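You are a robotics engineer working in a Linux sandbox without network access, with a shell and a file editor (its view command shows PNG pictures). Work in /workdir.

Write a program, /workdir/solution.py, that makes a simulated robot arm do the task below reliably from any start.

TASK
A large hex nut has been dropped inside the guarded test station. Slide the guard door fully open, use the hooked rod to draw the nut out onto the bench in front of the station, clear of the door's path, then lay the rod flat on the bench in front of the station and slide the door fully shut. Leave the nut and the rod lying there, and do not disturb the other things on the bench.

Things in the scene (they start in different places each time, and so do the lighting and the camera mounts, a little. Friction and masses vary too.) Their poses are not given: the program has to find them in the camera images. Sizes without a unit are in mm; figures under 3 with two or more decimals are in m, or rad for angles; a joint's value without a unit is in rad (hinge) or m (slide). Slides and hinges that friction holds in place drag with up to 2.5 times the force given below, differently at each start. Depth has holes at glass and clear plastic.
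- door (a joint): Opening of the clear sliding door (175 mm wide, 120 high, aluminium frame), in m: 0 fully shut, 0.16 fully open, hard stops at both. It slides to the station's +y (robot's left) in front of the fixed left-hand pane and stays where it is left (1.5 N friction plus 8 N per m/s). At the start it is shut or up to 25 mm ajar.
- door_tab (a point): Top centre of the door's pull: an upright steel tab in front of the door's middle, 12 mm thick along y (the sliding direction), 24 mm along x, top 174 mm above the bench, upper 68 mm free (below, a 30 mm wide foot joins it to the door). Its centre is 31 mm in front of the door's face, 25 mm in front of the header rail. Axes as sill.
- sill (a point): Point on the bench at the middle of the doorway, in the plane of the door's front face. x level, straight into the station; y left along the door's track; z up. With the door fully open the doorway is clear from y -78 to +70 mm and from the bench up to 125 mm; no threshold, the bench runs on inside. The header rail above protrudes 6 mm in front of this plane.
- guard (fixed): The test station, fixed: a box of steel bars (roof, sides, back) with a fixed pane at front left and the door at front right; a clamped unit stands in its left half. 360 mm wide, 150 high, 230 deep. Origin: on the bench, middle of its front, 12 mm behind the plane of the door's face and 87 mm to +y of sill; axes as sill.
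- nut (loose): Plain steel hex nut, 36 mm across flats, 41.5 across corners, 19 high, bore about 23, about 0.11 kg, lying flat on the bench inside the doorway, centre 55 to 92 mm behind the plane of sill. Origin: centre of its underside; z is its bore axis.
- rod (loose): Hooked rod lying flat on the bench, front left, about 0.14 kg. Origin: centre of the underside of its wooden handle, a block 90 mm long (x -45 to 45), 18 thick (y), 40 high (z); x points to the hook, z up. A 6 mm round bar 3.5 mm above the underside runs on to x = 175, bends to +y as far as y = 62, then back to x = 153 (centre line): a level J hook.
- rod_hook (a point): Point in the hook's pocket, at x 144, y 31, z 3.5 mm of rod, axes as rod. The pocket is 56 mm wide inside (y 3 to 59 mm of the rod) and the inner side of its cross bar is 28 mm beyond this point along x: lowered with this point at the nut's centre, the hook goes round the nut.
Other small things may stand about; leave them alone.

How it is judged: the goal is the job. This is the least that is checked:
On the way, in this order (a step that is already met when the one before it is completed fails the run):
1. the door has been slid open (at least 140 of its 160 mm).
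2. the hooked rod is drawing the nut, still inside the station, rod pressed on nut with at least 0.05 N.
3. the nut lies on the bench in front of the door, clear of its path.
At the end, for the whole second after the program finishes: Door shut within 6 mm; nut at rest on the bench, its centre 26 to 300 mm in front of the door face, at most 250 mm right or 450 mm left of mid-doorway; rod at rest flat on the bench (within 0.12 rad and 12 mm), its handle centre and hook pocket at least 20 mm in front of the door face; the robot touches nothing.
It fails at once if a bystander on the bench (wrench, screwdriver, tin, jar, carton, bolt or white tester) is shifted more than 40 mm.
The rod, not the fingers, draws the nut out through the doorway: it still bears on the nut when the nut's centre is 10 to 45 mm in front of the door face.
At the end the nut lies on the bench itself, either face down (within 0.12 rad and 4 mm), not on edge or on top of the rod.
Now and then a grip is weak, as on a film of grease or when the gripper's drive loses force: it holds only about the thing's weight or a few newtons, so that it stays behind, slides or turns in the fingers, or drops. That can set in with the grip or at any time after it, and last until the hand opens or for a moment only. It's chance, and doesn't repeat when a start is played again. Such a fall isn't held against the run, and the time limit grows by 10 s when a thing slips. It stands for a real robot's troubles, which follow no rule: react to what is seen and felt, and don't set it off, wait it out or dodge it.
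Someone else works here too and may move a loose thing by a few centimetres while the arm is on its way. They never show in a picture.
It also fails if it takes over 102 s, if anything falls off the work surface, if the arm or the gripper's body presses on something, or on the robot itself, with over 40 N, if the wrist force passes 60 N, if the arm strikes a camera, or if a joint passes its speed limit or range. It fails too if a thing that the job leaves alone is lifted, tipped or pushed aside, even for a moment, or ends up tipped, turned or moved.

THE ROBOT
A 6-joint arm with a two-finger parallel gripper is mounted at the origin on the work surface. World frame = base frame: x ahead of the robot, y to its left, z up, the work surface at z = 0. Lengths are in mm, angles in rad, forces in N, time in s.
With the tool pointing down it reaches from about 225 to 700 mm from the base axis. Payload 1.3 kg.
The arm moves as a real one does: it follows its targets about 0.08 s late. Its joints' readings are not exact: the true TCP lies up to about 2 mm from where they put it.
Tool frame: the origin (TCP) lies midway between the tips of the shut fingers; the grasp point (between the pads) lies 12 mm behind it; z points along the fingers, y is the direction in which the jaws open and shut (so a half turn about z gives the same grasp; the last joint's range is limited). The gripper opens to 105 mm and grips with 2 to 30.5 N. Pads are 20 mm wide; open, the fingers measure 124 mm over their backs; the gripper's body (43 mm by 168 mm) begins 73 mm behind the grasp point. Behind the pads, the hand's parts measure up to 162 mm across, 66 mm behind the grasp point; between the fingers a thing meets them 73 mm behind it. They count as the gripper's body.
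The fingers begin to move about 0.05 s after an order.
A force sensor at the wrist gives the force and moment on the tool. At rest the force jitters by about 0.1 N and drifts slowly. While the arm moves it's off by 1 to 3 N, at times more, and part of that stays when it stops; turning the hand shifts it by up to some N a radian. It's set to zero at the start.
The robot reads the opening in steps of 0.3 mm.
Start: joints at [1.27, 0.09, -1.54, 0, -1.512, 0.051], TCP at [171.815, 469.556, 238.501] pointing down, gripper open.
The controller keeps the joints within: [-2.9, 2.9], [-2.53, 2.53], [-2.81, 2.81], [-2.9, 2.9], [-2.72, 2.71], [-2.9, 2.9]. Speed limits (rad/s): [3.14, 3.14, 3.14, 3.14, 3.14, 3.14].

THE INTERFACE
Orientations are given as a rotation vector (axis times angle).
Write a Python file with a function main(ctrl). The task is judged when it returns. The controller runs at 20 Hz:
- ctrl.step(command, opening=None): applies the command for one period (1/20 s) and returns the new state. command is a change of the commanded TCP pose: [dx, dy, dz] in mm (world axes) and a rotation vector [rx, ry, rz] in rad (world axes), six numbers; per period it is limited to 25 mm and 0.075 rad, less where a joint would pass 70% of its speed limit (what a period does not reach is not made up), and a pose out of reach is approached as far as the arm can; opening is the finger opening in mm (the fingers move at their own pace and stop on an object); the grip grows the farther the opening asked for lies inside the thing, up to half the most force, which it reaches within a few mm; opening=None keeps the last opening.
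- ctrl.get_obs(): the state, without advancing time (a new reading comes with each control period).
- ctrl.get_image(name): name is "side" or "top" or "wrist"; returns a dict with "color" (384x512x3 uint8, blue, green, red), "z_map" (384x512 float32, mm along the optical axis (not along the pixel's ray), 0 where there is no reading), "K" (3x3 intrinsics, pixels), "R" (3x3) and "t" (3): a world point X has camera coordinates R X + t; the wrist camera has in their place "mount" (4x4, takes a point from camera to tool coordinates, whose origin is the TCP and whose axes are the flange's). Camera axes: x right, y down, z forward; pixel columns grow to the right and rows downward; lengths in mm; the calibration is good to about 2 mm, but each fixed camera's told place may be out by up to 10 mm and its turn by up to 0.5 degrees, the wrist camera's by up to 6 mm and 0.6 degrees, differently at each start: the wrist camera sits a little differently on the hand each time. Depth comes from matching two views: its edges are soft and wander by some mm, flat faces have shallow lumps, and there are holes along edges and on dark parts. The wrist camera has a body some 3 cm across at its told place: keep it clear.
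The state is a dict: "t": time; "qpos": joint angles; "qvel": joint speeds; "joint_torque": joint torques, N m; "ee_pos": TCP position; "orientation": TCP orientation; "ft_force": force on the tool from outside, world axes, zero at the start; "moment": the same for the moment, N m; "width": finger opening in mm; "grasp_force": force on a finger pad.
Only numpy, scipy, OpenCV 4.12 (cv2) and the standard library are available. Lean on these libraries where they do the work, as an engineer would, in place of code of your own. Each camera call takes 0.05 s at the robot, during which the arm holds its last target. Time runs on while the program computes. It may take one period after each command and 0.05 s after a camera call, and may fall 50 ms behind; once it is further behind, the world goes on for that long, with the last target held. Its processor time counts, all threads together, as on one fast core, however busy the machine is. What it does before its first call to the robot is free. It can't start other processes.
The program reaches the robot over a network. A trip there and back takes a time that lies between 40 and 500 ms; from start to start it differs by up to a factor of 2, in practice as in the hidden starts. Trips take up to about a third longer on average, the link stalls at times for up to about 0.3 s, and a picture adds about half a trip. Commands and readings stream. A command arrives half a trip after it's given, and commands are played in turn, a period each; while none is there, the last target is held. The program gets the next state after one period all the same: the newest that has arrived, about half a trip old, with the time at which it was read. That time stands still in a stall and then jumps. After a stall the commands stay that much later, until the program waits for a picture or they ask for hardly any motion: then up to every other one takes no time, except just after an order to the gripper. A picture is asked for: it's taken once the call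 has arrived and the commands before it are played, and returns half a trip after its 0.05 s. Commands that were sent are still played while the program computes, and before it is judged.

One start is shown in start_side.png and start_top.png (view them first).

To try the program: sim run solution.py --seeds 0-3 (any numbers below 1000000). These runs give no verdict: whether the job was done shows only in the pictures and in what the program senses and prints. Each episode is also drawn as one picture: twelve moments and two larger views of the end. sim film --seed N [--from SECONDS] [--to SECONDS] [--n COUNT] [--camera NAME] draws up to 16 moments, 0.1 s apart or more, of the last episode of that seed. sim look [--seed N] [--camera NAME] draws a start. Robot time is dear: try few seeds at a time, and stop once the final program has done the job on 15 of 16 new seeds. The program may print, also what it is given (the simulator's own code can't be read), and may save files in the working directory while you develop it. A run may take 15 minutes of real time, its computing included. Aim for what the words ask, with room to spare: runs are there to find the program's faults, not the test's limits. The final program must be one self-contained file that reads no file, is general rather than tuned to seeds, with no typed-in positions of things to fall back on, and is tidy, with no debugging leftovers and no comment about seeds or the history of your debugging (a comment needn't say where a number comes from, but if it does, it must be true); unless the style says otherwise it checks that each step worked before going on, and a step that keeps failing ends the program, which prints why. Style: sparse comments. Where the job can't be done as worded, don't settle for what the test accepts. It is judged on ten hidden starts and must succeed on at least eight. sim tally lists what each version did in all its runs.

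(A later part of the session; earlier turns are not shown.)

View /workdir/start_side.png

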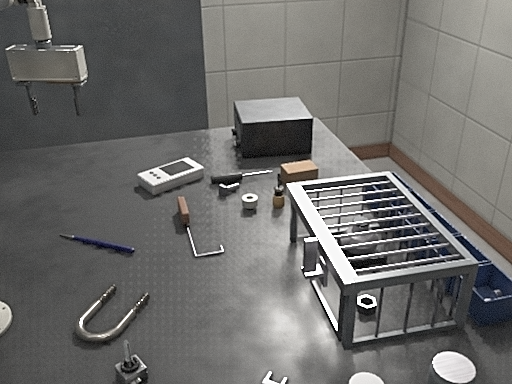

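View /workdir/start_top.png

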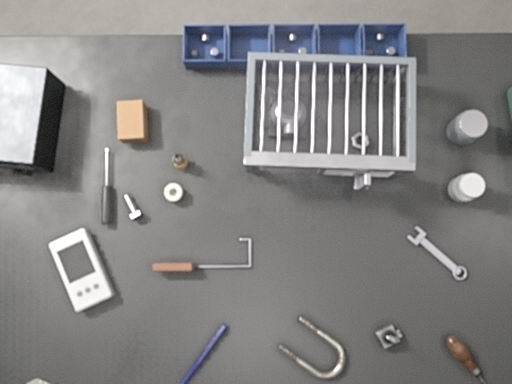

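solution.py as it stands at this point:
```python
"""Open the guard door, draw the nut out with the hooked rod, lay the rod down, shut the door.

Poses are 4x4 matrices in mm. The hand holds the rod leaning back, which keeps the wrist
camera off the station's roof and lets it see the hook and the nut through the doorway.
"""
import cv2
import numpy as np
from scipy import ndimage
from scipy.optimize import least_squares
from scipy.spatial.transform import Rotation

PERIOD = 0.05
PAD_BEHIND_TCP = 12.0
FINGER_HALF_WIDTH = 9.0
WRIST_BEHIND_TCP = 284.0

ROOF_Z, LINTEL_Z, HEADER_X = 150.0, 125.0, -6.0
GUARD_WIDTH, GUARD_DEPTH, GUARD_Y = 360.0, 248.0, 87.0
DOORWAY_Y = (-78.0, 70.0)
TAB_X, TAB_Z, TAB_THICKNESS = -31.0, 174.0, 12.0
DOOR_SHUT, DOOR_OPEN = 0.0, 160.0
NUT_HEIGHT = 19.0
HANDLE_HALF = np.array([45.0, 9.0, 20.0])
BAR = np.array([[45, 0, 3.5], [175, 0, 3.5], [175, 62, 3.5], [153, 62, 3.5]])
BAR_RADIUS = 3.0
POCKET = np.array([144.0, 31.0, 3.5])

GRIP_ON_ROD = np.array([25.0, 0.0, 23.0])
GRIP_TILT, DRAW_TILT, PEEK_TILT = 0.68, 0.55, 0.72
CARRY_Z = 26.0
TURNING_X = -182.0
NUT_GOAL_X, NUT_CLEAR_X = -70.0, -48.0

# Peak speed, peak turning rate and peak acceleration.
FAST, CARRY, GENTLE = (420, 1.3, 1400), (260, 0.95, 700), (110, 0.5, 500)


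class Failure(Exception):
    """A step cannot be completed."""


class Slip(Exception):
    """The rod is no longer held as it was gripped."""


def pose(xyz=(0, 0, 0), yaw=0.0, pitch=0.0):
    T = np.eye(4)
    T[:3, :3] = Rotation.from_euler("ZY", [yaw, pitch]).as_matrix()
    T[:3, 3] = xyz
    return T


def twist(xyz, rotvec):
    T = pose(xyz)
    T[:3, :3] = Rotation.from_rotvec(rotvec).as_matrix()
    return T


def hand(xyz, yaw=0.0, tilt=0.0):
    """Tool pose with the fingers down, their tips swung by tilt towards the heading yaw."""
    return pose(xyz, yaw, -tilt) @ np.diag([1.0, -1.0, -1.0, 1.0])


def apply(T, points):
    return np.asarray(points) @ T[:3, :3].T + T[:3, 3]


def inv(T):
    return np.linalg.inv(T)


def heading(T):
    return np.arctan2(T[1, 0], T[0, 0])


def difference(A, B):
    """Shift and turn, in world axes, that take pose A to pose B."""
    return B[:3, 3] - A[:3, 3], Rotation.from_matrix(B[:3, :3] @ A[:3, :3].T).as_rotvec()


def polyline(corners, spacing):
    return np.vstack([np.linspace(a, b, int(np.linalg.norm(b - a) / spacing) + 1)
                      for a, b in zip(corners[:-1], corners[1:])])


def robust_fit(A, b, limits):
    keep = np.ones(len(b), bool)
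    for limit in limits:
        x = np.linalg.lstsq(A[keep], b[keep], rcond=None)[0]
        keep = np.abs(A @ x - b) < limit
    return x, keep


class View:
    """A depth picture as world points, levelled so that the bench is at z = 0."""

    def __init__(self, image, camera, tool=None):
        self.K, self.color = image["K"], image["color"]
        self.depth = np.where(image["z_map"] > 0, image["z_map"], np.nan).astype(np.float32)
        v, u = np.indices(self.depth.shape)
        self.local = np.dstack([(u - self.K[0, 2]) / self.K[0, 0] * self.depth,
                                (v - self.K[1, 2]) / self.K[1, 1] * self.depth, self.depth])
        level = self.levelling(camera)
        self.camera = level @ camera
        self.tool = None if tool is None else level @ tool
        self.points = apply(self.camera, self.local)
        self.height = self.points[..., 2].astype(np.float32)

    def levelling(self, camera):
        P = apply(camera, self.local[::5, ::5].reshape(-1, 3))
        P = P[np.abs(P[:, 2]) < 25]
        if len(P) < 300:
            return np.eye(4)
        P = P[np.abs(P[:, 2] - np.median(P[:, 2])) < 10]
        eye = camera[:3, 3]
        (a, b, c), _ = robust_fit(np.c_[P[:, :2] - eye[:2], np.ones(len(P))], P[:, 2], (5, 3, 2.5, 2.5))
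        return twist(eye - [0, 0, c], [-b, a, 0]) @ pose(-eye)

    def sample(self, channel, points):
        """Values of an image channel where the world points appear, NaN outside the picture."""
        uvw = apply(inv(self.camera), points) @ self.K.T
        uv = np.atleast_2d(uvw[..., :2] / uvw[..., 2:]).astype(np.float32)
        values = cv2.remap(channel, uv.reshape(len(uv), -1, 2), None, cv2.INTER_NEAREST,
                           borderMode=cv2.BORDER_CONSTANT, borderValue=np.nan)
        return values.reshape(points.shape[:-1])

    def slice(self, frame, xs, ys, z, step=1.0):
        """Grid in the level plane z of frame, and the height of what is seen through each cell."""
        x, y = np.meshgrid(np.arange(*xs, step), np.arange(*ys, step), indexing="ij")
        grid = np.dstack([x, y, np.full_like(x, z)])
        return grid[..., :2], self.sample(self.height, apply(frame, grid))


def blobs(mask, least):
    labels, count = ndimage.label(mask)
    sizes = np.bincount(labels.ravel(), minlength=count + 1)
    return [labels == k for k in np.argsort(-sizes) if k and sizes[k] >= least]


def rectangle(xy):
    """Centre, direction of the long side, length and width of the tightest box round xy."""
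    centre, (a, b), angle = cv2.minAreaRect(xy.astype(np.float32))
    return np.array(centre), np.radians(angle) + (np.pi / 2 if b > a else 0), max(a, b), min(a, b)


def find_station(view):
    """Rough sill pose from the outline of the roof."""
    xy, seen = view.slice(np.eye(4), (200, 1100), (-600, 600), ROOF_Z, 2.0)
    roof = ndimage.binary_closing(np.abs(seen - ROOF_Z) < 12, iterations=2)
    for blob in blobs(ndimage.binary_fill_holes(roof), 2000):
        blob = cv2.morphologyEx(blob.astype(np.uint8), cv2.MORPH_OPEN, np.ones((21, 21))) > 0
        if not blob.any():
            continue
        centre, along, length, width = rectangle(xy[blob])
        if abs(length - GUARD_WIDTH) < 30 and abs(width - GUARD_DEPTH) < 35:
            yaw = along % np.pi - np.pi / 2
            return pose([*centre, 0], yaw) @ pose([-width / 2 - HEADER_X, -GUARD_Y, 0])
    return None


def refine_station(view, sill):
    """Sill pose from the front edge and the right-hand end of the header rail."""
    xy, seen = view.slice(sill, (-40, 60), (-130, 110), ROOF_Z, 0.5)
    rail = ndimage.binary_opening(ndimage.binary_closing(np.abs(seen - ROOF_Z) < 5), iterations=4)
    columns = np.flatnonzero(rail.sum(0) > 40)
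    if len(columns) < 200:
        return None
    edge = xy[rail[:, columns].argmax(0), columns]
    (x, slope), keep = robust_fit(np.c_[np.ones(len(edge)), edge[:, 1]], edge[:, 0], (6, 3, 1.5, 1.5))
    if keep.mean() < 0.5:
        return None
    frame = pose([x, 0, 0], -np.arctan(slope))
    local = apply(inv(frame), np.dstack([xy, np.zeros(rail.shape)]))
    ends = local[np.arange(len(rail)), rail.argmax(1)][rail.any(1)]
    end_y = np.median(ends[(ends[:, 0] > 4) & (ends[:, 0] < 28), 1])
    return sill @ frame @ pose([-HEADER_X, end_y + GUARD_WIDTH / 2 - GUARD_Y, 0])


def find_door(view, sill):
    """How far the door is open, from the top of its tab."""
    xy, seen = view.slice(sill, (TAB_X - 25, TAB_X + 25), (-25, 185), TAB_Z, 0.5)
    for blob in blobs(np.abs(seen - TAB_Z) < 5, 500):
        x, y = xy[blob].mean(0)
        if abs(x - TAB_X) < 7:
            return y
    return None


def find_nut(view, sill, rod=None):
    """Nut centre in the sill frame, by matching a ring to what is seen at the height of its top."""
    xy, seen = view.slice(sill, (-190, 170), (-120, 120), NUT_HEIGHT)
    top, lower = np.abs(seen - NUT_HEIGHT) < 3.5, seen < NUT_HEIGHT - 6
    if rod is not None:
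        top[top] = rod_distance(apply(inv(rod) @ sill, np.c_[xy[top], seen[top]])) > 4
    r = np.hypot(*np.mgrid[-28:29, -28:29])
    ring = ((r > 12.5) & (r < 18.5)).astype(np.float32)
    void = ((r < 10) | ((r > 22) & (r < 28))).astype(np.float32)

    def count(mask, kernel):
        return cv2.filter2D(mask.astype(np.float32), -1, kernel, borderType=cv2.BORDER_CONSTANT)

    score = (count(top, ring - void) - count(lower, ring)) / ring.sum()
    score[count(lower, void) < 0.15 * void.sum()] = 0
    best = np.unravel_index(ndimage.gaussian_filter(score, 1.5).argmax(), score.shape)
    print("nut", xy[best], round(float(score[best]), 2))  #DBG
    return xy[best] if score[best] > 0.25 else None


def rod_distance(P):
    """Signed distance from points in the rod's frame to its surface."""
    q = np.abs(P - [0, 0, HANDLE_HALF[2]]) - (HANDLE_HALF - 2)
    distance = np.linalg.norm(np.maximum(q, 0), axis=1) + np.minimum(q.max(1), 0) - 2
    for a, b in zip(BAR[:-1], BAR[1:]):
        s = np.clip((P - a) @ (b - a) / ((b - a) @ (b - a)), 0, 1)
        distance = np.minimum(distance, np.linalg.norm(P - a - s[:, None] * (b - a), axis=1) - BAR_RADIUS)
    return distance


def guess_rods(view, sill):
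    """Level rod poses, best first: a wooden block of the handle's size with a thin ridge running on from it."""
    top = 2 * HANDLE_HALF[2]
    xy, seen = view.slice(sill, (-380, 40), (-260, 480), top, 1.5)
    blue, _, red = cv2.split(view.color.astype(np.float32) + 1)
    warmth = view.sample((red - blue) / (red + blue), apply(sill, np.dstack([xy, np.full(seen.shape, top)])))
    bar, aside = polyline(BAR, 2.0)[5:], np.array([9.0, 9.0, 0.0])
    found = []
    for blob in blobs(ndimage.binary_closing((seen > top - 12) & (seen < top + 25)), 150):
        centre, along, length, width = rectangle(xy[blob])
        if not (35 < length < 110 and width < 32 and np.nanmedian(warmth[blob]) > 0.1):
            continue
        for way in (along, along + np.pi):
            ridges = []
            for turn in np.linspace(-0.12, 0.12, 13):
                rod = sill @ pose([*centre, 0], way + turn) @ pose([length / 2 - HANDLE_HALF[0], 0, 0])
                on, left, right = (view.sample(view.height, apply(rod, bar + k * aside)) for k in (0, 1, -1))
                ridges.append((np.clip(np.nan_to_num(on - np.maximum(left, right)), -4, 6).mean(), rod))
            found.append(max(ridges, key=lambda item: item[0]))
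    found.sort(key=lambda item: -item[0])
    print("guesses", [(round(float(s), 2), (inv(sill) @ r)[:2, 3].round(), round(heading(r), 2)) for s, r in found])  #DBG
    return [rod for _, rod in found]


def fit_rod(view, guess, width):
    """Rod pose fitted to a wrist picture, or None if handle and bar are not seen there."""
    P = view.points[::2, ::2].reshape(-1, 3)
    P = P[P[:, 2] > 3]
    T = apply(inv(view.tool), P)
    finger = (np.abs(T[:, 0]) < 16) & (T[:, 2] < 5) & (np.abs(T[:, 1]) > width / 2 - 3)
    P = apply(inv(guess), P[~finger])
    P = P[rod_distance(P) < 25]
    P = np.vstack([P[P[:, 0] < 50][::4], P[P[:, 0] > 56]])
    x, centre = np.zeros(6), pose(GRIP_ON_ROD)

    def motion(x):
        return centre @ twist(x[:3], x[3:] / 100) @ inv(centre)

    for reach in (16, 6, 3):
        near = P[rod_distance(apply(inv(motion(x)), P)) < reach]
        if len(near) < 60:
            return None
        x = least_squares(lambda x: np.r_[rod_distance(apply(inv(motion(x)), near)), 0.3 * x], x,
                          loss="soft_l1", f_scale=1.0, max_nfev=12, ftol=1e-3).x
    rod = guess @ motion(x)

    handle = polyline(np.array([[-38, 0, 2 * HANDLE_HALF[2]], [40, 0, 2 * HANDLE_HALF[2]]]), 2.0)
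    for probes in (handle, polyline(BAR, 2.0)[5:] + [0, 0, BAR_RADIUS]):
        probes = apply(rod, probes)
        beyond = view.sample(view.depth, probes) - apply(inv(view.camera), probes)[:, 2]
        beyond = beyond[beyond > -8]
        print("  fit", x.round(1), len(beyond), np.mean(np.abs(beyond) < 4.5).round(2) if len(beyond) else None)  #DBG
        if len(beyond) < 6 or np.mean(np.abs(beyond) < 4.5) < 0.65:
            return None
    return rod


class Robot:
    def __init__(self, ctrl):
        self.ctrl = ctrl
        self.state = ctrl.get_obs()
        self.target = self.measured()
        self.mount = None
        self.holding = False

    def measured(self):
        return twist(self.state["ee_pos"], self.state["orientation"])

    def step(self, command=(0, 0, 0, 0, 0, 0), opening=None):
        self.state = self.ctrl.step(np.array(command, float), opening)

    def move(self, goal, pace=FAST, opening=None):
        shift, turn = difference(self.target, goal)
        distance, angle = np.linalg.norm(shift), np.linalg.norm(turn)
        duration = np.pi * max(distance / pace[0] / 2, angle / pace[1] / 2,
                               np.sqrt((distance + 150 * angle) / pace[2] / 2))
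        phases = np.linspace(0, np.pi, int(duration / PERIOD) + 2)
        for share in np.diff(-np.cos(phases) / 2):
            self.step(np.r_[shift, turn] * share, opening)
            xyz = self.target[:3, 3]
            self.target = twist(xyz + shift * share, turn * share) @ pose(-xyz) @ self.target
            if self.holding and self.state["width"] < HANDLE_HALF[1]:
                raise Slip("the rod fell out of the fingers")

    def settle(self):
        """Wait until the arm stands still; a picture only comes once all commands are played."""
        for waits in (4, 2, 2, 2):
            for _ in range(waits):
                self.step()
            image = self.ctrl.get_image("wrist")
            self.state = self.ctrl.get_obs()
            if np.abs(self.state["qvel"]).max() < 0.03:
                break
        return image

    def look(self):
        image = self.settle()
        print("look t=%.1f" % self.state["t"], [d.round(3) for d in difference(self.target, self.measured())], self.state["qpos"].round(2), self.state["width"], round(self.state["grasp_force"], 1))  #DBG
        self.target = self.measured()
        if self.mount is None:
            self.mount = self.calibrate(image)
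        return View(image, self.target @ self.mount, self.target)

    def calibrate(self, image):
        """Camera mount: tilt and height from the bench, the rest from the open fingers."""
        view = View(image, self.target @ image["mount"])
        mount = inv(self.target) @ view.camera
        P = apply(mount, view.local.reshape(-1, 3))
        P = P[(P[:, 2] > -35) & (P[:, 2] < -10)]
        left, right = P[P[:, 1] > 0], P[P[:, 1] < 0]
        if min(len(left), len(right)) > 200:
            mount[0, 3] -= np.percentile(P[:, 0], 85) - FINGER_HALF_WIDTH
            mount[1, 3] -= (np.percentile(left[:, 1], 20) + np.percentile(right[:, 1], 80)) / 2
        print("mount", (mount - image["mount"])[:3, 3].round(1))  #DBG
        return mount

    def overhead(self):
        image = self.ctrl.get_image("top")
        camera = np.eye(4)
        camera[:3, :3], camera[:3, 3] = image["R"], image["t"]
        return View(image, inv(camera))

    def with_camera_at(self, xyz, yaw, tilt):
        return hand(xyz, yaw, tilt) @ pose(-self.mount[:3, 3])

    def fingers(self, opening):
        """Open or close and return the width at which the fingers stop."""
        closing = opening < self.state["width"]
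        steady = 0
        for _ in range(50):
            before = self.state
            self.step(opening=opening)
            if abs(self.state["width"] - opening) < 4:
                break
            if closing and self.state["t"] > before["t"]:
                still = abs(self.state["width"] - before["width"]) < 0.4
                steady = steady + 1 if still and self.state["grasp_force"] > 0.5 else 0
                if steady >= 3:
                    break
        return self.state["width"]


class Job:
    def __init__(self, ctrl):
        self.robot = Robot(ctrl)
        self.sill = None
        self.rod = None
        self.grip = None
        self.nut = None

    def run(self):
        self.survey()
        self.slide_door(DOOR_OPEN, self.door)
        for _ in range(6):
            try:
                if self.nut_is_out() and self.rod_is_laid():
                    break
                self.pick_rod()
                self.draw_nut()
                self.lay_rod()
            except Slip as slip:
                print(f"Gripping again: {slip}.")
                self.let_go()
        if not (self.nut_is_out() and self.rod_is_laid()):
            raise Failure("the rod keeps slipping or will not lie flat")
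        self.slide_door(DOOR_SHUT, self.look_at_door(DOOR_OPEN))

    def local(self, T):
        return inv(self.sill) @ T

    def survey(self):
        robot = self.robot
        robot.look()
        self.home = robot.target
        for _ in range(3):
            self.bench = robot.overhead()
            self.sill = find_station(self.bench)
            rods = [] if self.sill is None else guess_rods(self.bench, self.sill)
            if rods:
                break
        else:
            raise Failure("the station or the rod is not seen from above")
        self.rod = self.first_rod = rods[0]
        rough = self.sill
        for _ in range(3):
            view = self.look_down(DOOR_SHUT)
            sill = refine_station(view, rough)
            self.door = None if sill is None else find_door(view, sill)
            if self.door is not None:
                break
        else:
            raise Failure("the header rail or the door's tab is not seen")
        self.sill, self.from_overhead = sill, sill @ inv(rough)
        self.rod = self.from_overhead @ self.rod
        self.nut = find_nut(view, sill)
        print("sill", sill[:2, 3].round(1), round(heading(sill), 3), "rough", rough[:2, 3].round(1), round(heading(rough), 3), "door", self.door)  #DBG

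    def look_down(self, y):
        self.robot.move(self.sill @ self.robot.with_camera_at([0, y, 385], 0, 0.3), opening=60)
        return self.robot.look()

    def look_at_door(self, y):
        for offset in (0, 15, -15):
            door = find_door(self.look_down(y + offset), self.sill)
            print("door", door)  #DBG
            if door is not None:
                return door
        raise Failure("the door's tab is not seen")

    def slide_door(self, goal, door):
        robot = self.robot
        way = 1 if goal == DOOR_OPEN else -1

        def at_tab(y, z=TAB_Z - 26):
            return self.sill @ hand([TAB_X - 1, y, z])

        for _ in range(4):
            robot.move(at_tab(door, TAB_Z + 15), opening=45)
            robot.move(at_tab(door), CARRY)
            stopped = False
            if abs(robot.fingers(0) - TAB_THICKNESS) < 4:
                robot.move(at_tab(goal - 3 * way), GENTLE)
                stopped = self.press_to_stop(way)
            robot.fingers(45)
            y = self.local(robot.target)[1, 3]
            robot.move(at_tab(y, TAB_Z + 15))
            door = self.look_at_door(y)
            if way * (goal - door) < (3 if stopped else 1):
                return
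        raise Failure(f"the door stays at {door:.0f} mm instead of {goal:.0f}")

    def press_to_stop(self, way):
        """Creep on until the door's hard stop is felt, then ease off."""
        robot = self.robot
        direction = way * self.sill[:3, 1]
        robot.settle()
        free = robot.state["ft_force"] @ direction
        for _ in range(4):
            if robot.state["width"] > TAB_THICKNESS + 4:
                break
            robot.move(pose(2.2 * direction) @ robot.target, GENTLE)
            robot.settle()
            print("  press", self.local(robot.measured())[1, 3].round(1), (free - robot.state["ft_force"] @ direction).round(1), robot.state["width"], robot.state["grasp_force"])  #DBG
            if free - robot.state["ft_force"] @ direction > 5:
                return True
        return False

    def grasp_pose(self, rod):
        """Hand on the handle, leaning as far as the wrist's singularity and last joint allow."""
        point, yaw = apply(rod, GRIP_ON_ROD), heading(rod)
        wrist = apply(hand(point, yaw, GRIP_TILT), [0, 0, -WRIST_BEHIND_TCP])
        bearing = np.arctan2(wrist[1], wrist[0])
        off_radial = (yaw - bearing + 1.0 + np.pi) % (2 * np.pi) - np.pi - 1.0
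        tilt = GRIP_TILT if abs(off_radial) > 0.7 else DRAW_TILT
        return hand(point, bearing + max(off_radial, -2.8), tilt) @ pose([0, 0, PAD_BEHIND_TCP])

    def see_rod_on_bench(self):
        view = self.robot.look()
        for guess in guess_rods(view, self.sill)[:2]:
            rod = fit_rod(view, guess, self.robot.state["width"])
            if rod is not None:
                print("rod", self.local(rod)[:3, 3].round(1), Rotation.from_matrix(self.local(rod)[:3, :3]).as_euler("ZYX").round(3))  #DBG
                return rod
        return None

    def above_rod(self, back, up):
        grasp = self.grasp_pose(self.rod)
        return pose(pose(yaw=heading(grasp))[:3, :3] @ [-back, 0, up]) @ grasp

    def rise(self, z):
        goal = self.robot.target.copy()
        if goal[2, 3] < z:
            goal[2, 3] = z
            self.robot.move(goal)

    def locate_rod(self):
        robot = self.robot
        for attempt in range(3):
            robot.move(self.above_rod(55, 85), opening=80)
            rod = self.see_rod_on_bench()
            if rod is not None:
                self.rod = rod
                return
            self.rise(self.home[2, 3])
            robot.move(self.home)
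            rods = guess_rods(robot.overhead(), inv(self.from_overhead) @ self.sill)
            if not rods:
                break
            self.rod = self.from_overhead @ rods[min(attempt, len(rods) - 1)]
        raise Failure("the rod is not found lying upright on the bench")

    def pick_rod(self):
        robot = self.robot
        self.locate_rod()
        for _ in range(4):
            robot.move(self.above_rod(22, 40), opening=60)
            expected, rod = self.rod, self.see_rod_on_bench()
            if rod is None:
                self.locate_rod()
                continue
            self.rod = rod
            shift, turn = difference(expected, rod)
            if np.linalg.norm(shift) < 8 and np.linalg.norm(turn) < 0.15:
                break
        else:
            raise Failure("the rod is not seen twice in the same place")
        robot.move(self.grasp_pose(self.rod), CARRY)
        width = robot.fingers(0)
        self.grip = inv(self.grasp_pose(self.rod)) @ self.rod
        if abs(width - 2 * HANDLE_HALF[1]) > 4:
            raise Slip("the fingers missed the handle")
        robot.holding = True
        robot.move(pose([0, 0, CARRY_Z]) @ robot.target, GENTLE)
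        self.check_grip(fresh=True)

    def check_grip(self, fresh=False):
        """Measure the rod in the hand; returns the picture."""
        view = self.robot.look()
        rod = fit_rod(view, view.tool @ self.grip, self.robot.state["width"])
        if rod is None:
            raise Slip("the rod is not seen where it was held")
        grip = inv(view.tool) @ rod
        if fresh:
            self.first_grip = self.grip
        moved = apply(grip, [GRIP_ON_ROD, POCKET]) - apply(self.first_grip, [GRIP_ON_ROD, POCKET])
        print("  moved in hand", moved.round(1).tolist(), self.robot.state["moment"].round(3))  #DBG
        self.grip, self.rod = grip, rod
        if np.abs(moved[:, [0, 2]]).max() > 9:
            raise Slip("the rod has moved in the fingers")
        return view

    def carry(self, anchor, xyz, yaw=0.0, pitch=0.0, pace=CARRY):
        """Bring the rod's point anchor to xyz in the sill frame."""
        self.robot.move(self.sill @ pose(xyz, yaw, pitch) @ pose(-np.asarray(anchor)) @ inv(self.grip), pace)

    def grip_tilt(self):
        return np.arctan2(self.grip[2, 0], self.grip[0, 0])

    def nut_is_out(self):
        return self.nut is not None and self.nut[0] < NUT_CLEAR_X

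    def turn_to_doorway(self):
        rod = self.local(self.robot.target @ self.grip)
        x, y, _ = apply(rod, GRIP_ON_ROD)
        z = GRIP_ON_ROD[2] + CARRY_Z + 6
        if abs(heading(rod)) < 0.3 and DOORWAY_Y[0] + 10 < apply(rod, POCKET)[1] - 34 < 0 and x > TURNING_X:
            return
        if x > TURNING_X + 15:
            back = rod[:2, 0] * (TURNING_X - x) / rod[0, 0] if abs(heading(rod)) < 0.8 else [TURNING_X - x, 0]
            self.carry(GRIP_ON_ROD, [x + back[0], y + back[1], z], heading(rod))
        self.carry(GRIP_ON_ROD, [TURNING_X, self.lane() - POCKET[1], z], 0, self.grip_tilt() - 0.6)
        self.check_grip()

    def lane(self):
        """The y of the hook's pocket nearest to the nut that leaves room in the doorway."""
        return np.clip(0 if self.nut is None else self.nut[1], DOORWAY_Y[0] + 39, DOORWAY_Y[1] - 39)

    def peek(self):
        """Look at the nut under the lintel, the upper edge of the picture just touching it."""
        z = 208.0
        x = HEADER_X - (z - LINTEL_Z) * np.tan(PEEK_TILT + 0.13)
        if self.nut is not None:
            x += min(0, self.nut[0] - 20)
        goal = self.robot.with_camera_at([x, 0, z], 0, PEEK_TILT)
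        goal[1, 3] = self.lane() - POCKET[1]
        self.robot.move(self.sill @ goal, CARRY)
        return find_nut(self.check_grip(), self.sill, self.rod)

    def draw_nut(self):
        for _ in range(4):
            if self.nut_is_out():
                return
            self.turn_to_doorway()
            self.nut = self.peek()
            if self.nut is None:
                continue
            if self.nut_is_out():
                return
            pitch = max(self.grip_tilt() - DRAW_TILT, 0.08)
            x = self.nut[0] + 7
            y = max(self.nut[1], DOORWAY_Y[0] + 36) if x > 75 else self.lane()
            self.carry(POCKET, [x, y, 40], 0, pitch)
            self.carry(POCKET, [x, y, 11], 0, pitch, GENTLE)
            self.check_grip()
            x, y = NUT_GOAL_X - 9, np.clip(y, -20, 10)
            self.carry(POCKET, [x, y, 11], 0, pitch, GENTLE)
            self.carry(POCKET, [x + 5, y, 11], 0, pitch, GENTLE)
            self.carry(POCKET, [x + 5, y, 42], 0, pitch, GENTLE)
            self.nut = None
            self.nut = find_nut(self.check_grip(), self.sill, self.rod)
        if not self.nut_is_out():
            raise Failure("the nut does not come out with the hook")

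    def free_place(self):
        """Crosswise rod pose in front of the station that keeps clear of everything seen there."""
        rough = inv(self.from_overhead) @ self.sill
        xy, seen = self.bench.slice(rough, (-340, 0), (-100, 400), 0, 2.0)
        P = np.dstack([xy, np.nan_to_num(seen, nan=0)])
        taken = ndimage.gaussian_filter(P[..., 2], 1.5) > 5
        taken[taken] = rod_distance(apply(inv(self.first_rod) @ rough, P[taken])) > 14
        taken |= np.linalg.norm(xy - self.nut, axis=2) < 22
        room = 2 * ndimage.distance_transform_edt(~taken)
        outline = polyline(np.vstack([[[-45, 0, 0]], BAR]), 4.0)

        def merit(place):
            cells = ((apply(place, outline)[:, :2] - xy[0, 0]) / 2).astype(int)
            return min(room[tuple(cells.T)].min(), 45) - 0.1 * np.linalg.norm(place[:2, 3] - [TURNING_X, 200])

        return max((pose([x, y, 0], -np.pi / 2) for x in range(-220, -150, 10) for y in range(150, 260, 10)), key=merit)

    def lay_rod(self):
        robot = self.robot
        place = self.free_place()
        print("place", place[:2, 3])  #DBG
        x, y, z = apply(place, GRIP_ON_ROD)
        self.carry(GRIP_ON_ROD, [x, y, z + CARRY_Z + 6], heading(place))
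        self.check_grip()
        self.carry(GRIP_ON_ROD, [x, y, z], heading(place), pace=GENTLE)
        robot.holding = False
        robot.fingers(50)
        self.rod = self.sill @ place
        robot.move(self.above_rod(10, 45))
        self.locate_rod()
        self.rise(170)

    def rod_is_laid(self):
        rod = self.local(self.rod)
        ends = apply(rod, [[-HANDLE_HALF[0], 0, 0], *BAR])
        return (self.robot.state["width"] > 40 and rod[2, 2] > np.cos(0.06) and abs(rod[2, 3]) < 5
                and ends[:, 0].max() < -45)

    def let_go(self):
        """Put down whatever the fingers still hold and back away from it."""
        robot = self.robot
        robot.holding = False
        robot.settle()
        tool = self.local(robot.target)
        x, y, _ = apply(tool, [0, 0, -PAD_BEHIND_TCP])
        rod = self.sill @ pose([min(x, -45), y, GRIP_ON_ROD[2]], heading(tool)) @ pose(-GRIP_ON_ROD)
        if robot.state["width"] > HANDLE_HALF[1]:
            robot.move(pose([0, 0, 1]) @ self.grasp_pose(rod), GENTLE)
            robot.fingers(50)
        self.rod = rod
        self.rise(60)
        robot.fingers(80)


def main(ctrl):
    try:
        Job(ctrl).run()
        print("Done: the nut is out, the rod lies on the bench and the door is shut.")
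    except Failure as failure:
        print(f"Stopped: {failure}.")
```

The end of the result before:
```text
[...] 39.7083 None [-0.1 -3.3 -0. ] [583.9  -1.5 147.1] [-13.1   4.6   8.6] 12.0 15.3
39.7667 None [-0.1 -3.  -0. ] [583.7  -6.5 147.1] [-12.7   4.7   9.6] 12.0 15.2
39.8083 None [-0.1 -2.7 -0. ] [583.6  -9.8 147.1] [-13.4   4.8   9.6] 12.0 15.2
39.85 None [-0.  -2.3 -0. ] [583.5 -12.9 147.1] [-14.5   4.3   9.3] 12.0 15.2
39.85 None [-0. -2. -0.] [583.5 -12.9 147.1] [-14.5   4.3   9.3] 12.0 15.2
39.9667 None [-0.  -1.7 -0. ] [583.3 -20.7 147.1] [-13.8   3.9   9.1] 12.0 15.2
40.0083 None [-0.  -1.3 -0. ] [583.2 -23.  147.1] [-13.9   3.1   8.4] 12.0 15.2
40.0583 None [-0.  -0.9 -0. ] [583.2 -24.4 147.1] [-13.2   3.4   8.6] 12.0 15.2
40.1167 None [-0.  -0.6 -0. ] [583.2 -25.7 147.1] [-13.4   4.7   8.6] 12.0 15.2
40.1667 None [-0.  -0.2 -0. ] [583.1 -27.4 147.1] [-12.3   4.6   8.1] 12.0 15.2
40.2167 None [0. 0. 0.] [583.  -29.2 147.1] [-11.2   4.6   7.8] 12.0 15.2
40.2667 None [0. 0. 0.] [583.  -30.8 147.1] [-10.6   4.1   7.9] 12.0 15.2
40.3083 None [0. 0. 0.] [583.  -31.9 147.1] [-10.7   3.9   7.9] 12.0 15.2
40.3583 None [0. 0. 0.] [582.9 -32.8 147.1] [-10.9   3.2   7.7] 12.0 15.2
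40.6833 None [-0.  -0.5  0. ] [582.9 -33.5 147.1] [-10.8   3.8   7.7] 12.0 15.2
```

```bash
cd /workdir; python3 - <<'E'
s=open('solution.py').read()
def rep(a,b,n=1):
    global s
    assert s.count(a)>=1,a
    s=s.replace(a,b)
rep("""GRIP_ON_ROD = np.array([25.0, 0.0, 23.0])
""","""HUB = np.array([25.0, 0.0, 22.0])  # where the handle is normally gripped
""")
rep("CARRY_Z = 26.0\nTURNING_X = -182.0\n","CARRY_Z = 30.0\nTURNING_X = -182.0  # with the hub here the rod can turn without touching the station\n")
rep("GRIP_ON_ROD","HUB")
rep("(260, 0.95, 700)","(260, 0.8, 700)")
rep("end_y + GUARD_WIDTH / 2 - GUARD_Y, 0])","end_y + HEADER_OVERHANG + GUARD_WIDTH / 2 - GUARD_Y, 0])")
rep("ROOF_Z, LINTEL_Z, HEADER_X = 150.0, 125.0, -6.0","ROOF_Z, LINTEL_Z, HEADER_X, HEADER_OVERHANG = 150.0, 125.0, -6.0, 2.5")
rep("view.slice(sill, (-190, 170), (-120, 120), NUT_HEIGHT)","view.slice(sill, (-240, 200), (-120, 150), NUT_HEIGHT)")
rep("(-380, 40), (-260, 480)","(-400, 40), (-260, 540)")
rep("""                ridges.append((np.clip(np.nan_to_num(on - np.maximum(left, right)), -4, 6).mean(), rod))
""","""                beside = np.maximum(left, right)
                unhidden = np.maximum(on, beside) < top
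                ridges.append((np.clip((on - beside)[unhidden], -4, 6).sum(), rod))
""")
rep("return [rod for _, rod in found]","return [rod for ridge, rod in found if ridge > 15]")
rep("""        if len(beyond) < 6 or np.mean(np.abs(beyond) < 4.5) < 0.65:
""","""        if len(beyond) < least or (len(beyond) > 8 and np.mean(np.abs(beyond) < 4.5) < 0.65):
""")
rep("for probes in (handle, polyline(BAR, 2.0)[5:] + [0, 0, BAR_RADIUS]):","for probes, least in ((handle, 9), (polyline(BAR, 2.0)[5:] + [0, 0, BAR_RADIUS], 0)):")
rep("or None if handle and bar are not seen there","or None if the picture does not bear it out")
a=s.index("class Job:");b=s.index("def main(ctrl)")
s=s[:a]+'''class Job:
    def __init__(self, ctrl):
        self.robot = Robot(ctrl)
        self.home = self.robot.target
        self.bench = None       # first overhead view
        self.rough_sill = None  # the sill as the overhead camera sees it
        self.rough_rod = None
        self.sill = None
        self.rod = None
        self.nut = None         # (x, y) in the sill frame
        self.hold = HUB         # gripped point of the rod
        self.grip = None        # rod in the tool frame
        self.planned_grip = None

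    def run(self):
        self.slide_door(self.survey(), DOOR_OPEN)
        self.slide_door(self.fetch_nut(), DOOR_SHUT)

    def fetch_nut(self):
        """Work with the rod until it and the nut lie in front of the station; returns the door's opening."""
        for _ in range(7):
            self.locate_rod()
            if self.nut_is_out() and self.rod_is_laid():
                self.rise(170)
                door = self.look_at_door(DOOR_OPEN)
                if self.nut_is_out():
                    return door
                continue
            try:
                self.pick_rod()
                self.draw_nut()
                self.lay_rod()
            except Slip as slip:
                print(f"Gripping again: {slip}.")
                self.let_go()
        raise Failure("after repeated grips the nut is not out or the rod does not lie flat")

    def local(self, T):
        return inv(self.sill) @ T

    def rise(self, z):
        lack = z - self.robot.target[2, 3]
        if lack > 0:
            self.robot.move(pose([0, 0, lack]) @ self.robot.target)

    def spot_nut(self, view, rod=None):
        nut = find_nut(view, self.sill, rod)
        if nut is not None:
            self.nut = nut
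        return nut is not None

    def nut_is_out(self):
        return self.nut is not None and self.nut[0] < NUT_CLEAR_X

    def rod_is_laid(self):
        rod = self.local(self.rod)
        ends = apply(rod, [[-HANDLE_HALF[0], 0, 0], *BAR])
        return rod[2, 2] > np.cos(0.05) and abs(rod[2, 3]) < 4 and ends[:, 0].max() < -55

    def survey(self):
        """Find the station, the rod and the nut; returns the door's opening."""
        self.robot.look()
        for _ in range(3):
            self.bench = self.robot.overhead()
            self.sill = self.rough_sill = find_station(self.bench)
            rods = [] if self.sill is None else guess_rods(self.bench, self.sill)
            if rods:
                break
        else:
            raise Failure("the station or the rod is not seen from above")
        for _ in range(3):
            view = self.look_down(0, DOOR_SHUT)
            sill = refine_station(view, self.rough_sill)
            door = None if sill is None else find_door(view, sill)
            if door is not None:
                break
        else:
            raise Failure("the header rail or the door's tab is not seen")
        self.sill, self.rough_rod = sill, rods[0]
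        self.rod = sill @ inv(self.rough_sill) @ self.rough_rod
        self.spot_nut(view)
        print("sill", sill[:2, 3].round(1), round(heading(sill), 3), "rough", self.rough_sill[:2, 3].round(1), round(heading(self.rough_sill), 3), "door", door)  #DBG
        return door

    def look_down(self, x, y):
        self.robot.move(self.sill @ self.robot.with_camera_at([x, y, 385], 0, 0.3), opening=80)
        return self.robot.look()

    def look_at_door(self, y):
        for offset in (0, 20, -20):
            view = self.look_down(0, y + offset)
            door = find_door(view, self.sill)
            print("door", door)  #DBG
            if door is not None:
                self.spot_nut(view)
                return door
        raise Failure("the door's tab is not seen")

    def slide_door(self, door, goal):
        robot = self.robot
        way = 1 if goal == DOOR_OPEN else -1

        def at_tab(y, z=TAB_Z - 26):
            return self.sill @ hand([TAB_X - 1, y, z])

        for _ in range(4):
            robot.move(at_tab(door, TAB_Z + 15), opening=45)
            robot.move(at_tab(door), CARRY)
            stopped = False
            if abs(robot.fingers(0) - TAB_THICKNESS) < 4:
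                robot.move(at_tab(goal - 2 * way), GENTLE)
                stopped = self.press_to_stop(way)
            robot.fingers(max(45, robot.state["width"]))
            self.rise(TAB_Z + 15)
            door = self.look_at_door(self.local(robot.target)[1, 3])
            if stopped and abs(goal - door) < 4:
                self.sill = self.sill @ pose([0, door - goal, 0])
                return
            if way * (goal - door) < 0.5:
                return
        raise Failure(f"the door stays at {door:.0f} mm instead of {goal:.0f}")

    def press_to_stop(self, way):
        """Creep on until the door's hard stop is felt, then ease off."""
        robot = self.robot
        direction = way * self.sill[:3, 1]
        robot.settle()
        free = robot.state["ft_force"] @ direction
        for _ in range(3):
            robot.move(pose(4 * direction) @ robot.target, GENTLE)
            robot.settle()
            print("  press", self.local(robot.measured())[1, 3].round(1), (free - robot.state["ft_force"] @ direction).round(1), robot.state["width"], round(robot.state["grasp_force"], 1))  #DBG
            if robot.state["width"] > TAB_THICKNESS + 4:
                break
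            if free - robot.state["ft_force"] @ direction > 4:
                robot.move(pose(-2 * direction) @ robot.target, GENTLE)
                return True
        return False

    def grasp_pose(self, rod):
        """Hand on the handle, leaning as far as the wrist's singularity and last joint allow."""
        point, yaw = apply(rod, self.hold), heading(rod)
        wrist = apply(hand(point, yaw, GRIP_TILT), [0, 0, -WRIST_BEHIND_TCP])
        bearing = np.arctan2(wrist[1], wrist[0])
        off_radial = (yaw - bearing + 4.0) % (2 * np.pi) - 4.0
        tilt = GRIP_TILT if abs(off_radial) > 0.7 else DRAW_TILT
        return hand(point, bearing + max(off_radial, -2.8), tilt) @ pose([0, 0, PAD_BEHIND_TCP])

    def above_rod(self, back, up):
        grasp = self.grasp_pose(self.rod)
        back += self.hold[0] - HUB[0]
        return pose([-back * np.cos(heading(grasp)), -back * np.sin(heading(grasp)), up]) @ grasp

    def see_rod_on_bench(self, hints=()):
        view = self.robot.look()
        for guess in [*guess_rods(view, self.sill)[:2], *hints]:
            rod = fit_rod(view, guess, self.robot.state["width"])
            if rod is not None:
                print("rod", self.local(rod)[:3, 3].round(1), Rotation.from_matrix(self.local(rod)[:3, :3]).as_euler("ZYX").round(3))  #DBG
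                self.rod = rod
                self.spot_nut(view, rod)
                return True
        return False

    def locate_rod(self):
        robot = self.robot
        for back, up in ((55, 85), (75, 170)):
            robot.move(self.above_rod(back, up), opening=80)
            if self.see_rod_on_bench():
                return
        robot.move(self.home)
        for rod in guess_rods(robot.overhead(), self.rough_sill)[:2]:
            self.rod = self.sill @ inv(self.rough_sill) @ rod
            self.rise(170)
            robot.move(self.above_rod(55, 85))
            if self.see_rod_on_bench():
                return
        raise Failure("the rod is not found lying on its underside")

    def pick_rod(self):
        robot = self.robot
        # A nut that lies deep needs a grip farther back, to keep the hand out of the doorway.
        self.hold = HUB - [0 if self.nut is None else np.clip(self.nut[0] - 100, 0, 50), 0, 0]
        for _ in range(4):
            robot.move(self.above_rod(22, 40), opening=60)
            expected = self.rod
            if not self.see_rod_on_bench([expected]):
                self.locate_rod()
                continue
            shift, turn = difference(expected, self.rod)
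            if np.linalg.norm(shift) < 8 and np.linalg.norm(turn) < 0.15:
                break
        else:
            raise Failure("the rod is not seen twice in the same place")
        grasp = self.grasp_pose(self.rod)
        robot.move(grasp, CARRY)
        width = robot.fingers(0)
        # The pads square the handle up; only its pitch stays as it lay.
        squared = pose(apply(self.rod, self.hold), heading(grasp), -np.arcsin(self.rod[2, 0])) @ pose(-self.hold)
        self.grip = self.planned_grip = inv(grasp) @ squared
        if abs(width - 2 * HANDLE_HALF[1]) > 4:
            raise Slip("the fingers missed the handle")
        robot.holding = True
        robot.move(pose([0, 0, CARRY_Z]) @ robot.target, GENTLE)
        self.check_grip()

    def check_grip(self):
        """Measure the rod in the hand; returns the picture."""
        view = self.robot.look()
        rod = fit_rod(view, view.tool @ self.grip, self.robot.state["width"])
        if rod is None:
            raise Slip("the rod is not seen where it was held")
        grip = inv(view.tool) @ rod
        moved = apply(grip, [HUB, POCKET]) - apply(self.planned_grip, [HUB, POCKET])
        print("  moved in hand", moved.round(1).tolist())  #DBG
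        if np.hypot(moved[:, 0], moved[:, 2]).max() > 11:
            raise Slip("the rod has moved in the fingers")
        self.grip, self.rod = grip, rod
        return view

    def held_rod(self):
        return self.local(self.robot.target @ self.grip)

    def grip_tilt(self):
        return np.arctan2(self.grip[2, 0], self.grip[0, 0])

    def carry(self, anchor, xyz, yaw=0.0, pitch=0.0, pace=CARRY):
        """Bring the rod's point anchor to xyz in the sill frame; positive pitch lowers the hook."""
        self.robot.move(self.sill @ pose(xyz, yaw, pitch) @ pose(-anchor) @ inv(self.grip), pace)

    def lane(self):
        """The y of the hook's pocket nearest to the nut that leaves room in the doorway."""
        return np.clip(0 if self.nut is None else self.nut[1], DOORWAY_Y[0] + 39, DOORWAY_Y[1] - 39)

    def back_off(self):
        """Withdraw the rod from the station far enough to turn it."""
        rod, robot = self.held_rod(), self.robot
        x, y, _ = apply(rod, POCKET)
        if x > 0:
            sideways = np.clip(y, DOORWAY_Y[0] + 45, DOORWAY_Y[1] - 45) - y
            robot.move(pose(sideways * self.sill[:3, 1]) @ robot.target, GENTLE)
        excess = apply(rod, HUB)[0] - TURNING_X
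        if excess > 8:
            robot.move(pose(-excess * self.sill[:3, 0]) @ robot.target, GENTLE if x > 0 else CARRY)

    def face_doorway(self):
        rod = self.held_rod()
        x, y, _ = apply(rod, POCKET)
        if abs(heading(rod)) < 0.15 and abs(y - self.lane()) < 15 and x > -90:
            return
        self.back_off()
        self.carry(HUB, [TURNING_X, self.lane() - POCKET[1], HUB[2] + CARRY_Z + 4], 0, 0.03)
        self.check_grip()

    def peek(self):
        """Look for the nut under the lintel, the upper edge of the picture just touching it."""
        z = 208.0
        x = HEADER_X - (z - LINTEL_Z) * np.tan(PEEK_TILT + 0.13)
        if self.nut is not None:
            x += np.clip(self.nut[0] - 20, -50, 0)
        goal = self.robot.with_camera_at([x, 0, z], 0, PEEK_TILT)
        goal[1, 3] = self.lane() - POCKET[1]
        self.robot.move(self.sill @ goal, CARRY)
        return self.spot_nut(self.check_grip(), self.rod)

    def search_through_roof(self):
        """Look down into the station with the rod put aside; returns when the nut has been seen."""
        self.lay_rod()
        self.rise(200)
        self.look_down(-40, 60)
        if not any(self.spot_nut(self.look_down(x, y)) for x, y in ((70, 0), (70, 20), (-60, 0))):
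            raise Failure("the nut is not seen in or before the doorway")
        self.look_down(-60, 60)

    def draw_nut(self):
        for _ in range(4):
            if self.nut_is_out():
                return
            self.face_doorway()
            if not self.peek() and (self.nut is None or self.nut[0] < 100):
                raise LostNut
            if self.nut_is_out():
                return
            if self.nut[0] - POCKET[0] + self.hold[0] > -8:
                if self.hold[0] < -20:
                    raise Failure("the nut lies too deep for the rod")
                raise Slip("the nut lies too deep for this grip")
            self.hook_and_pull()
        if not self.nut_is_out():
            raise Failure("the nut does not come out with the hook")

    def hook_and_pull(self):
        pitch = max(self.grip_tilt() - DRAW_TILT, 0.08)
        high, low = 40, 11

        def hook_to(x, y, z, pace=GENTLE):
            self.carry(POCKET, [x, y, z], 0, pitch, pace)

        x, lane = self.nut[0] + 7, self.lane()
        y = np.clip(self.nut[1], lane - 3, lane + 30) if x > 50 else lane
        hook_to(x, y, high, CARRY)
        hook_to(x, y, low)
        self.nut = None
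        self.check_grip()
        out_x, out_y = NUT_GOAL_X - 9, np.clip(y, -20, 10)
        if y > lane - 1 and y > 25 and x > 30:
            hook_to(20, 22, low)
        hook_to(out_x, out_y, low)
        hook_to(out_x + 5, out_y, low)
        hook_to(out_x + 5, out_y, high)
        self.spot_nut(self.check_grip(), self.rod)

    def free_place(self):
        """Crosswise rod pose in front of the station that keeps clear of everything seen there."""
        xy, seen = self.bench.slice(self.rough_sill, (-340, 0), (-100, 400), 0, 2.0)
        P = np.dstack([xy, np.nan_to_num(seen)])
        taken = ndimage.gaussian_filter(P[..., 2], 1.5) > 5
        taken[taken] = rod_distance(apply(inv(self.rough_rod) @ self.rough_sill, P[taken])) > 14
        taken[-1] = True
        if self.nut is not None:
            taken |= np.linalg.norm(xy - self.nut, axis=2) < 22
        room = 2 * ndimage.distance_transform_edt(~taken)
        outline = polyline(np.vstack([[[-HANDLE_HALF[0], 0, 0]], BAR]), 4.0)

        def merit(place):
            cells = ((apply(place, outline)[:, :2] - xy[0, 0]) / 2).astype(int)
            return min(room[tuple(cells.T)].min(), 45) - 0.1 * np.linalg.norm(place[:2, 3] - [TURNING_X, 200])

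        places = [pose([x, y, 0], -np.pi / 2) for x in range(-220, -160, 10) for y in range(150, 260, 10)]
        return max(places, key=merit)

    def lay_rod(self):
        robot = self.robot
        place = self.free_place()
        print("place", place[:2, 3])  #DBG
        x, y, z = apply(place, HUB)
        self.back_off()
        self.carry(HUB, [x, y, z + CARRY_Z + 4], heading(place))
        self.check_grip()
        self.carry(HUB, [x, y, z], heading(place), pace=GENTLE)
        robot.holding = False
        robot.fingers(50)
        self.rod = self.sill @ place
        robot.move(self.above_rod(10, 45))

    def let_go(self):
        """Put down whatever the fingers still hold, away from the doorway, and lift them off it."""
        robot = self.robot
        robot.holding = False

        def still_held():
            robot.look()
            return abs(robot.state["width"] - 2 * HANDLE_HALF[1]) < 5

        held = still_held()
        if held:
            self.back_off()
            held = still_held()
        rod = self.held_rod()
        x, y, _ = apply(rod, self.hold)
        self.rod = self.sill @ pose([x, y, self.hold[2]], heading(rod)) @ pose(-self.hold)
        if held:
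            robot.move(pose([0, 0, 1]) @ self.grasp_pose(self.rod), GENTLE)
        if robot.state["width"] > HANDLE_HALF[1]:
            robot.fingers(max(50, robot.state["width"]))
        self.rise(65)


'''+s[b:]
rep("""            if not self.peek() and (self.nut is None or self.nut[0] < 100):
                raise LostNut
""","""            if not self.peek() and (self.nut is None or self.nut[0] < PEEK_DEPTH):
                self.nut = None
                return
""")
rep("""                self.lay_rod()
            except Slip""","""                self.lay_rod()
                if self.nut is None:
                    self.search_through_roof()
            except Slip""")
rep('''        """Look down into the station with the rod put aside; returns when the nut has been seen."""
        self.lay_rod()
        self.rise(200)
        self.look_down(-40, 60)
        if not any(self.spot_nut(self.look_down(x, y)) for x, y in ((70, 0), (70, 20), (-60, 0))):
            raise Failure("the nut is not seen in or before the doorway")
        self.look_down(-60, 60)
''','''        self.rise(225)
        if not any(self.spot_nut(self.look_down(x, y)) for x, y in ((70, 0), (70, 20), (-60, 0))):
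            raise Failure("the nut is not seen in or before the doorway")
        self.robot.move(self.above_rod(55, 215))
''')
rep("CARRY_Z = 30.0","PEEK_DEPTH = 105.0  # a nut deeper than this may be hidden by the lintel\nCARRY_Z = 30.0")
rep("if y > lane - 1 and y > 25 and x > 30:","if y > 25 and x > 30:")
open('solution.py','w').write(s)
E
cat solution.py tail.py > dev.py; sim run dev.py --seeds 2-5 > o.txt; grep -v -e '  fit' -e 'look t' -e 'moved in' o.txt
```

```text
seed 2: ran (45.84 s, 0.62 s of it while the program computed)
  peaks (forces smoothed over 0.04 s; joint_speed as a share of its limit): {'wrist_N': 10.56, 'joint_speed': 0.69}; upsets: ['rod was moved 19 mm at 12.5 s']
  printed:
    mount [ 3.3 -0.4 -1.3]
    guesses [(229.07, array([-219.,  389.]), np.float64(-1.76)), (-173.02, array([-219.,  389.]), np.float64(1.36))]
    nut [75.  7.] 0.49
    sill [ 619.9 -109.9] -0.096 rough [ 619.2 -114.3] -0.094 door 10.084305408271474
      press 160.4 4.6 12.040000000000001 15.3
    door 160.42192513368985
    nut [76.  9.] 0.6
    guesses [(438.35, array([-206.,  381.]), np.float64(-1.74)), (2.36, array([-206.,  379.]), np.float64(1.38))]
    rod [-2.054e+02  3.791e+02 -2.000e-01] [-1.652e+00  0.000e+00  1.000e-03]
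    nut [-240. -120.] 0.0
    guesses [(475.32, array([-206.,  380.]), np.float64(-1.75)), (0.0, array([-209.,  359.]), np.float64(1.27))]
    rod [-2.058e+02  3.791e+02 -3.000e-01] [-1.648e+00 -1.000e-03  1.000e-03]
    nut [-240. -120.] 0.0
    nut [74.  7.] 0.84
    nut [-70.  10.] 0.93
    place [-200.  200.]
    guesses [(446.48, array([-200.,  202.]), np.float64(-1.67)), (0.04, array([-200.,  199.]), np.float64(1.6))]
    rod [-200.4  199.8   -0.3] [-1.562e+00 -1.000e-03 -1.000e-03]
    nut [-69.  14.] 0.97
    door 159.74257425742573
    nut [-68.  12.] 0.87
      press -0.3 4.5 12.040000000000001 15.2
    door -1.130913091309131
    nut [-68.   9.] 0.46
    Done: the nut is out, the rod lies on the bench and the door is shut.
    END t 44.425
    d/r_121300.pkl
seed 3: ran (45.31 s, 0.77 s of it while the program computed)
  peaks (forces smoothed over 0.04 s; joint_speed as a share of its limit): {'wrist_N': 15.89, 'joint_speed': 0.7}; upsets: ['rod was moved 25 mm at 1.9 s']
  printed:
    mount [-1.7 -1.1 -0.3]
    guesses [(147.57, array([-161.,  380.]), np.float64(-1.55)), (69.79, array([-353., -218.]), np.float64(-2.45)), (-63.13, array([-379., -241.]), np.float64(0.76)), (-86.46, array([-161.,  377.]), np.float64(1.47))]
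    nut [57. -7.] 0.78
    sill [ 621.3 -120.6] 0.026 rough [ 621.7 -122.5] 0.01 door 11.180082559339525
      press 160.9 3.6 12.040000000000001 15.3
      press 160.9 9.9 12.040000000000001 15.3
    door 160.90894568690095
    nut [58. -6.] 0.68
    guesses [(469.85, array([-165.,  406.]), np.float64(-1.56)), (0.0, array([-166.,  397.]), np.float64(1.48))]
    rod [-166.   404.4    0. ] [-1.58   0.002  0.006]
    nut [-240. -120.] 0.0
    guesses [(456.88, array([-165.,  406.]), np.float64(-1.56)), (0.0, array([-167.,  385.]), np.float64(1.48))]
    rod [-1.664e+02  4.042e+02 -1.000e-01] [-1.579 -0.    -0.002]
    nut [-240. -120.] 0.0
    nut [56. -8.] 0.97
    nut [-68.  -9.] 0.96
    place [-190.  200.]
    guesses [(413.65, array([-189.,  202.]), np.float64(-1.54)), (1.04, array([-189.,  199.]), np.float64(1.56))]
    rod [-189.6  199.6   -0. ] [-1.567e+00  1.000e-03  1.000e-03]
    nut [-66.  -6.] 0.51
    door 160.24742268041237
    nut [-66.  -9.] 0.91
      press -0.3 5.9 12.040000000000001 15.3
    door -0.6798440979955457
    nut [-67. -10.] 0.42
    Done: the nut is out, the rod lies on the bench and the door is shut.
    END t 43.85
    d/r_75407.pkl
seed 4: ran (56.6 s, 1.27 s of it while the program computed)
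  peaks (forces smoothed over 0.04 s; joint_speed as a share of its limit): {'wrist_N': 15.82, 'joint_speed': 0.71}
  printed:
    mount [-2.4 -0.8 -6.9]
    guesses [(238.1, array([-236.,  403.]), np.float64(-1.39)), (2.98, array([ 23., 401.]), np.float64(-1.61)), (-30.54, array([ 26., 351.]), np.float64(1.53)), (-57.18, array([-236.,  403.]), np.float64(1.81))]
    nut [89. 15.] 0.62
    sill [ 631.  -100.6] -0.055 rough [ 622.1 -104.7] -0.077 door 6.779
      press 159.8 3.8 12.040000000000001 15.2
      press 159.8 9.8 12.040000000000001 15.3
    door 160.37827076222982
    nut [91. 17.] 0.89
    guesses [(439.99, array([-230.,  405.]), np.float64(-1.4)), (0.75, array([-230.,  404.]), np.float64(1.82))]
    rod [-2.295e+02  4.032e+02 -1.000e-01] [-1.349 -0.    -0.003]
    nut [-240. -120.] 0.0
    guesses [(468.6, array([-230.,  404.]), np.float64(-1.41)), (0.0, array([-228.,  389.]), np.float64(1.61))]
    rod [-2.299e+02  4.028e+02 -1.000e-01] [-1.346e+00 -1.000e-03  3.000e-03]
    nut [-240. -120.] 0.0
    nut [88. 15.] 0.65
    guesses [(299.0, array([-210.,  -15.]), np.float64(-0.06)), (-0.47, array([-207.,  -15.]), np.float64(2.99))]
    rod [-2.124e+02 -1.340e+01 -1.000e-01] [-0.001 -0.001  0.078]
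    nut [-58.  22.] 0.98
    guesses [(271.16, array([-209.,  -15.]), np.float64(-0.04)), (0.0, array([-204.,  -15.]), np.float64(2.97))]
    rod [-217.6  -13.5   -0. ] [ 0.    -0.001  0.074]
    nut [-58.  21.] 0.59
    Gripping again: the rod is not seen where it was held.
    guesses [(266.75, array([-211.,  -13.]), np.float64(-0.04)), (0.94, array([-208.,  -13.]), np.float64(2.99))]
    rod [-2.146e+02 -1.180e+01 -1.000e-01] [ 0.005 -0.001  0.068]
    nut [-60.  22.] 0.83
    guesses [(244.65, array([-209.,  -13.]), np.float64(-0.04)), (0.0, array([-207.,  -13.]), np.float64(2.97))]
    rod [-2.096e+02 -1.280e+01 -1.000e-01] [ 0.012 -0.    -0.003]
    nut [-58.  22.] 0.48
    place [-190.  200.]
    guesses [(407.17, array([-188.,  202.]), np.float64(-1.63)), (-0.03, array([-188.,  201.]), np.float64(1.62))]
    rod [-188.4  199.7   -0.2] [-1.573e+00 -1.000e-03 -3.000e-03]
    nut [-54.  23.] 0.98
    door 159.73145400593472
    nut [-55.  21.] 0.63
      press -0.7 -0.0 12.040000000000001 15.3
      press -0.9 7.3 12.040000000000001 15.3
    door -0.5983086680761099
    nut [-57.  19.] 0.44
    Done: the nut is out, the rod lies on the bench and the door is shut.
    END t 55.125
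    d/r_101727.pkl
seed 5: ran (44.99 s, 0.82 s of it while the program computed)
  peaks (forces smoothed over 0.04 s; joint_speed as a share of its limit): {'wrist_N': 13.27, 'joint_speed': 0.69}
  printed:
    mount [-5.1 -1.6 -4.2]
    guesses [(249.53, array([-241.,  350.]), np.float64(-1.71)), (-120.23, array([-241.,  348.]), np.float64(1.39))]
    nut [ 56. -10.] 0.8
    sill [648.  -39.1] -0.048 rough [642.3 -43.5] -0.062 door 10.594662638469284
      press 160.2 4.4 12.040000000000001 15.3
    door 160.35862445414847
    nut [55. -8.] 0.7
    guesses [(407.29, array([-242.,  350.]), np.float64(-1.7)), (3.88, array([-242.,  348.]), np.float64(1.5))]
    rod [-2.428e+02  3.480e+02 -2.000e-01] [-1.65e+00 -0.00e+00 -1.00e-03]
    nut [-104.  116.] 0.0
    guesses [(440.88, array([-242.,  350.]), np.float64(-1.71)), (0.0, array([-244.,  336.]), np.float64(1.33))]
    rod [-2.426e+02  3.479e+02 -1.000e-01] [-1.649 -0.    -0.003]
    nut [-240. -120.] 0.0
    nut [ 54. -10.] 0.95
    nut [-70.  -9.] 0.96
    place [-190.  200.]
    guesses [(434.21, array([-191.,  202.]), np.float64(-1.62)), (2.32, array([-191.,  199.]), np.float64(1.52))]
    rod [-190.8  199.3   -0.3] [-1.563e+00 -1.000e-03 -3.000e-03]
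    nut [-70.  -6.] 0.41
    door 159.78153380423814
    nut [-68.  -7.] 0.74
      press 0.1 0.1 12.040000000000001 15.3
      press -0.4 6.5 12.040000000000001 15.3
    door -0.7240161453077699
    nut [-69.  -9.] 0.45
    Done: the nut is out, the rod lies on the bench and the door is shut.
    END t 43.525
    d/r_87334.pkl
seed 2 drawn, picture: /workdir/pics/film_8_2.png
seed 3 drawn, picture: /workdir/pics/film_8_3.png
seed 4 drawn, picture: /workdir/pics/film_8_4.png
seed 5 drawn, picture: /workdir/pics/film_8_5.png
4 run
```

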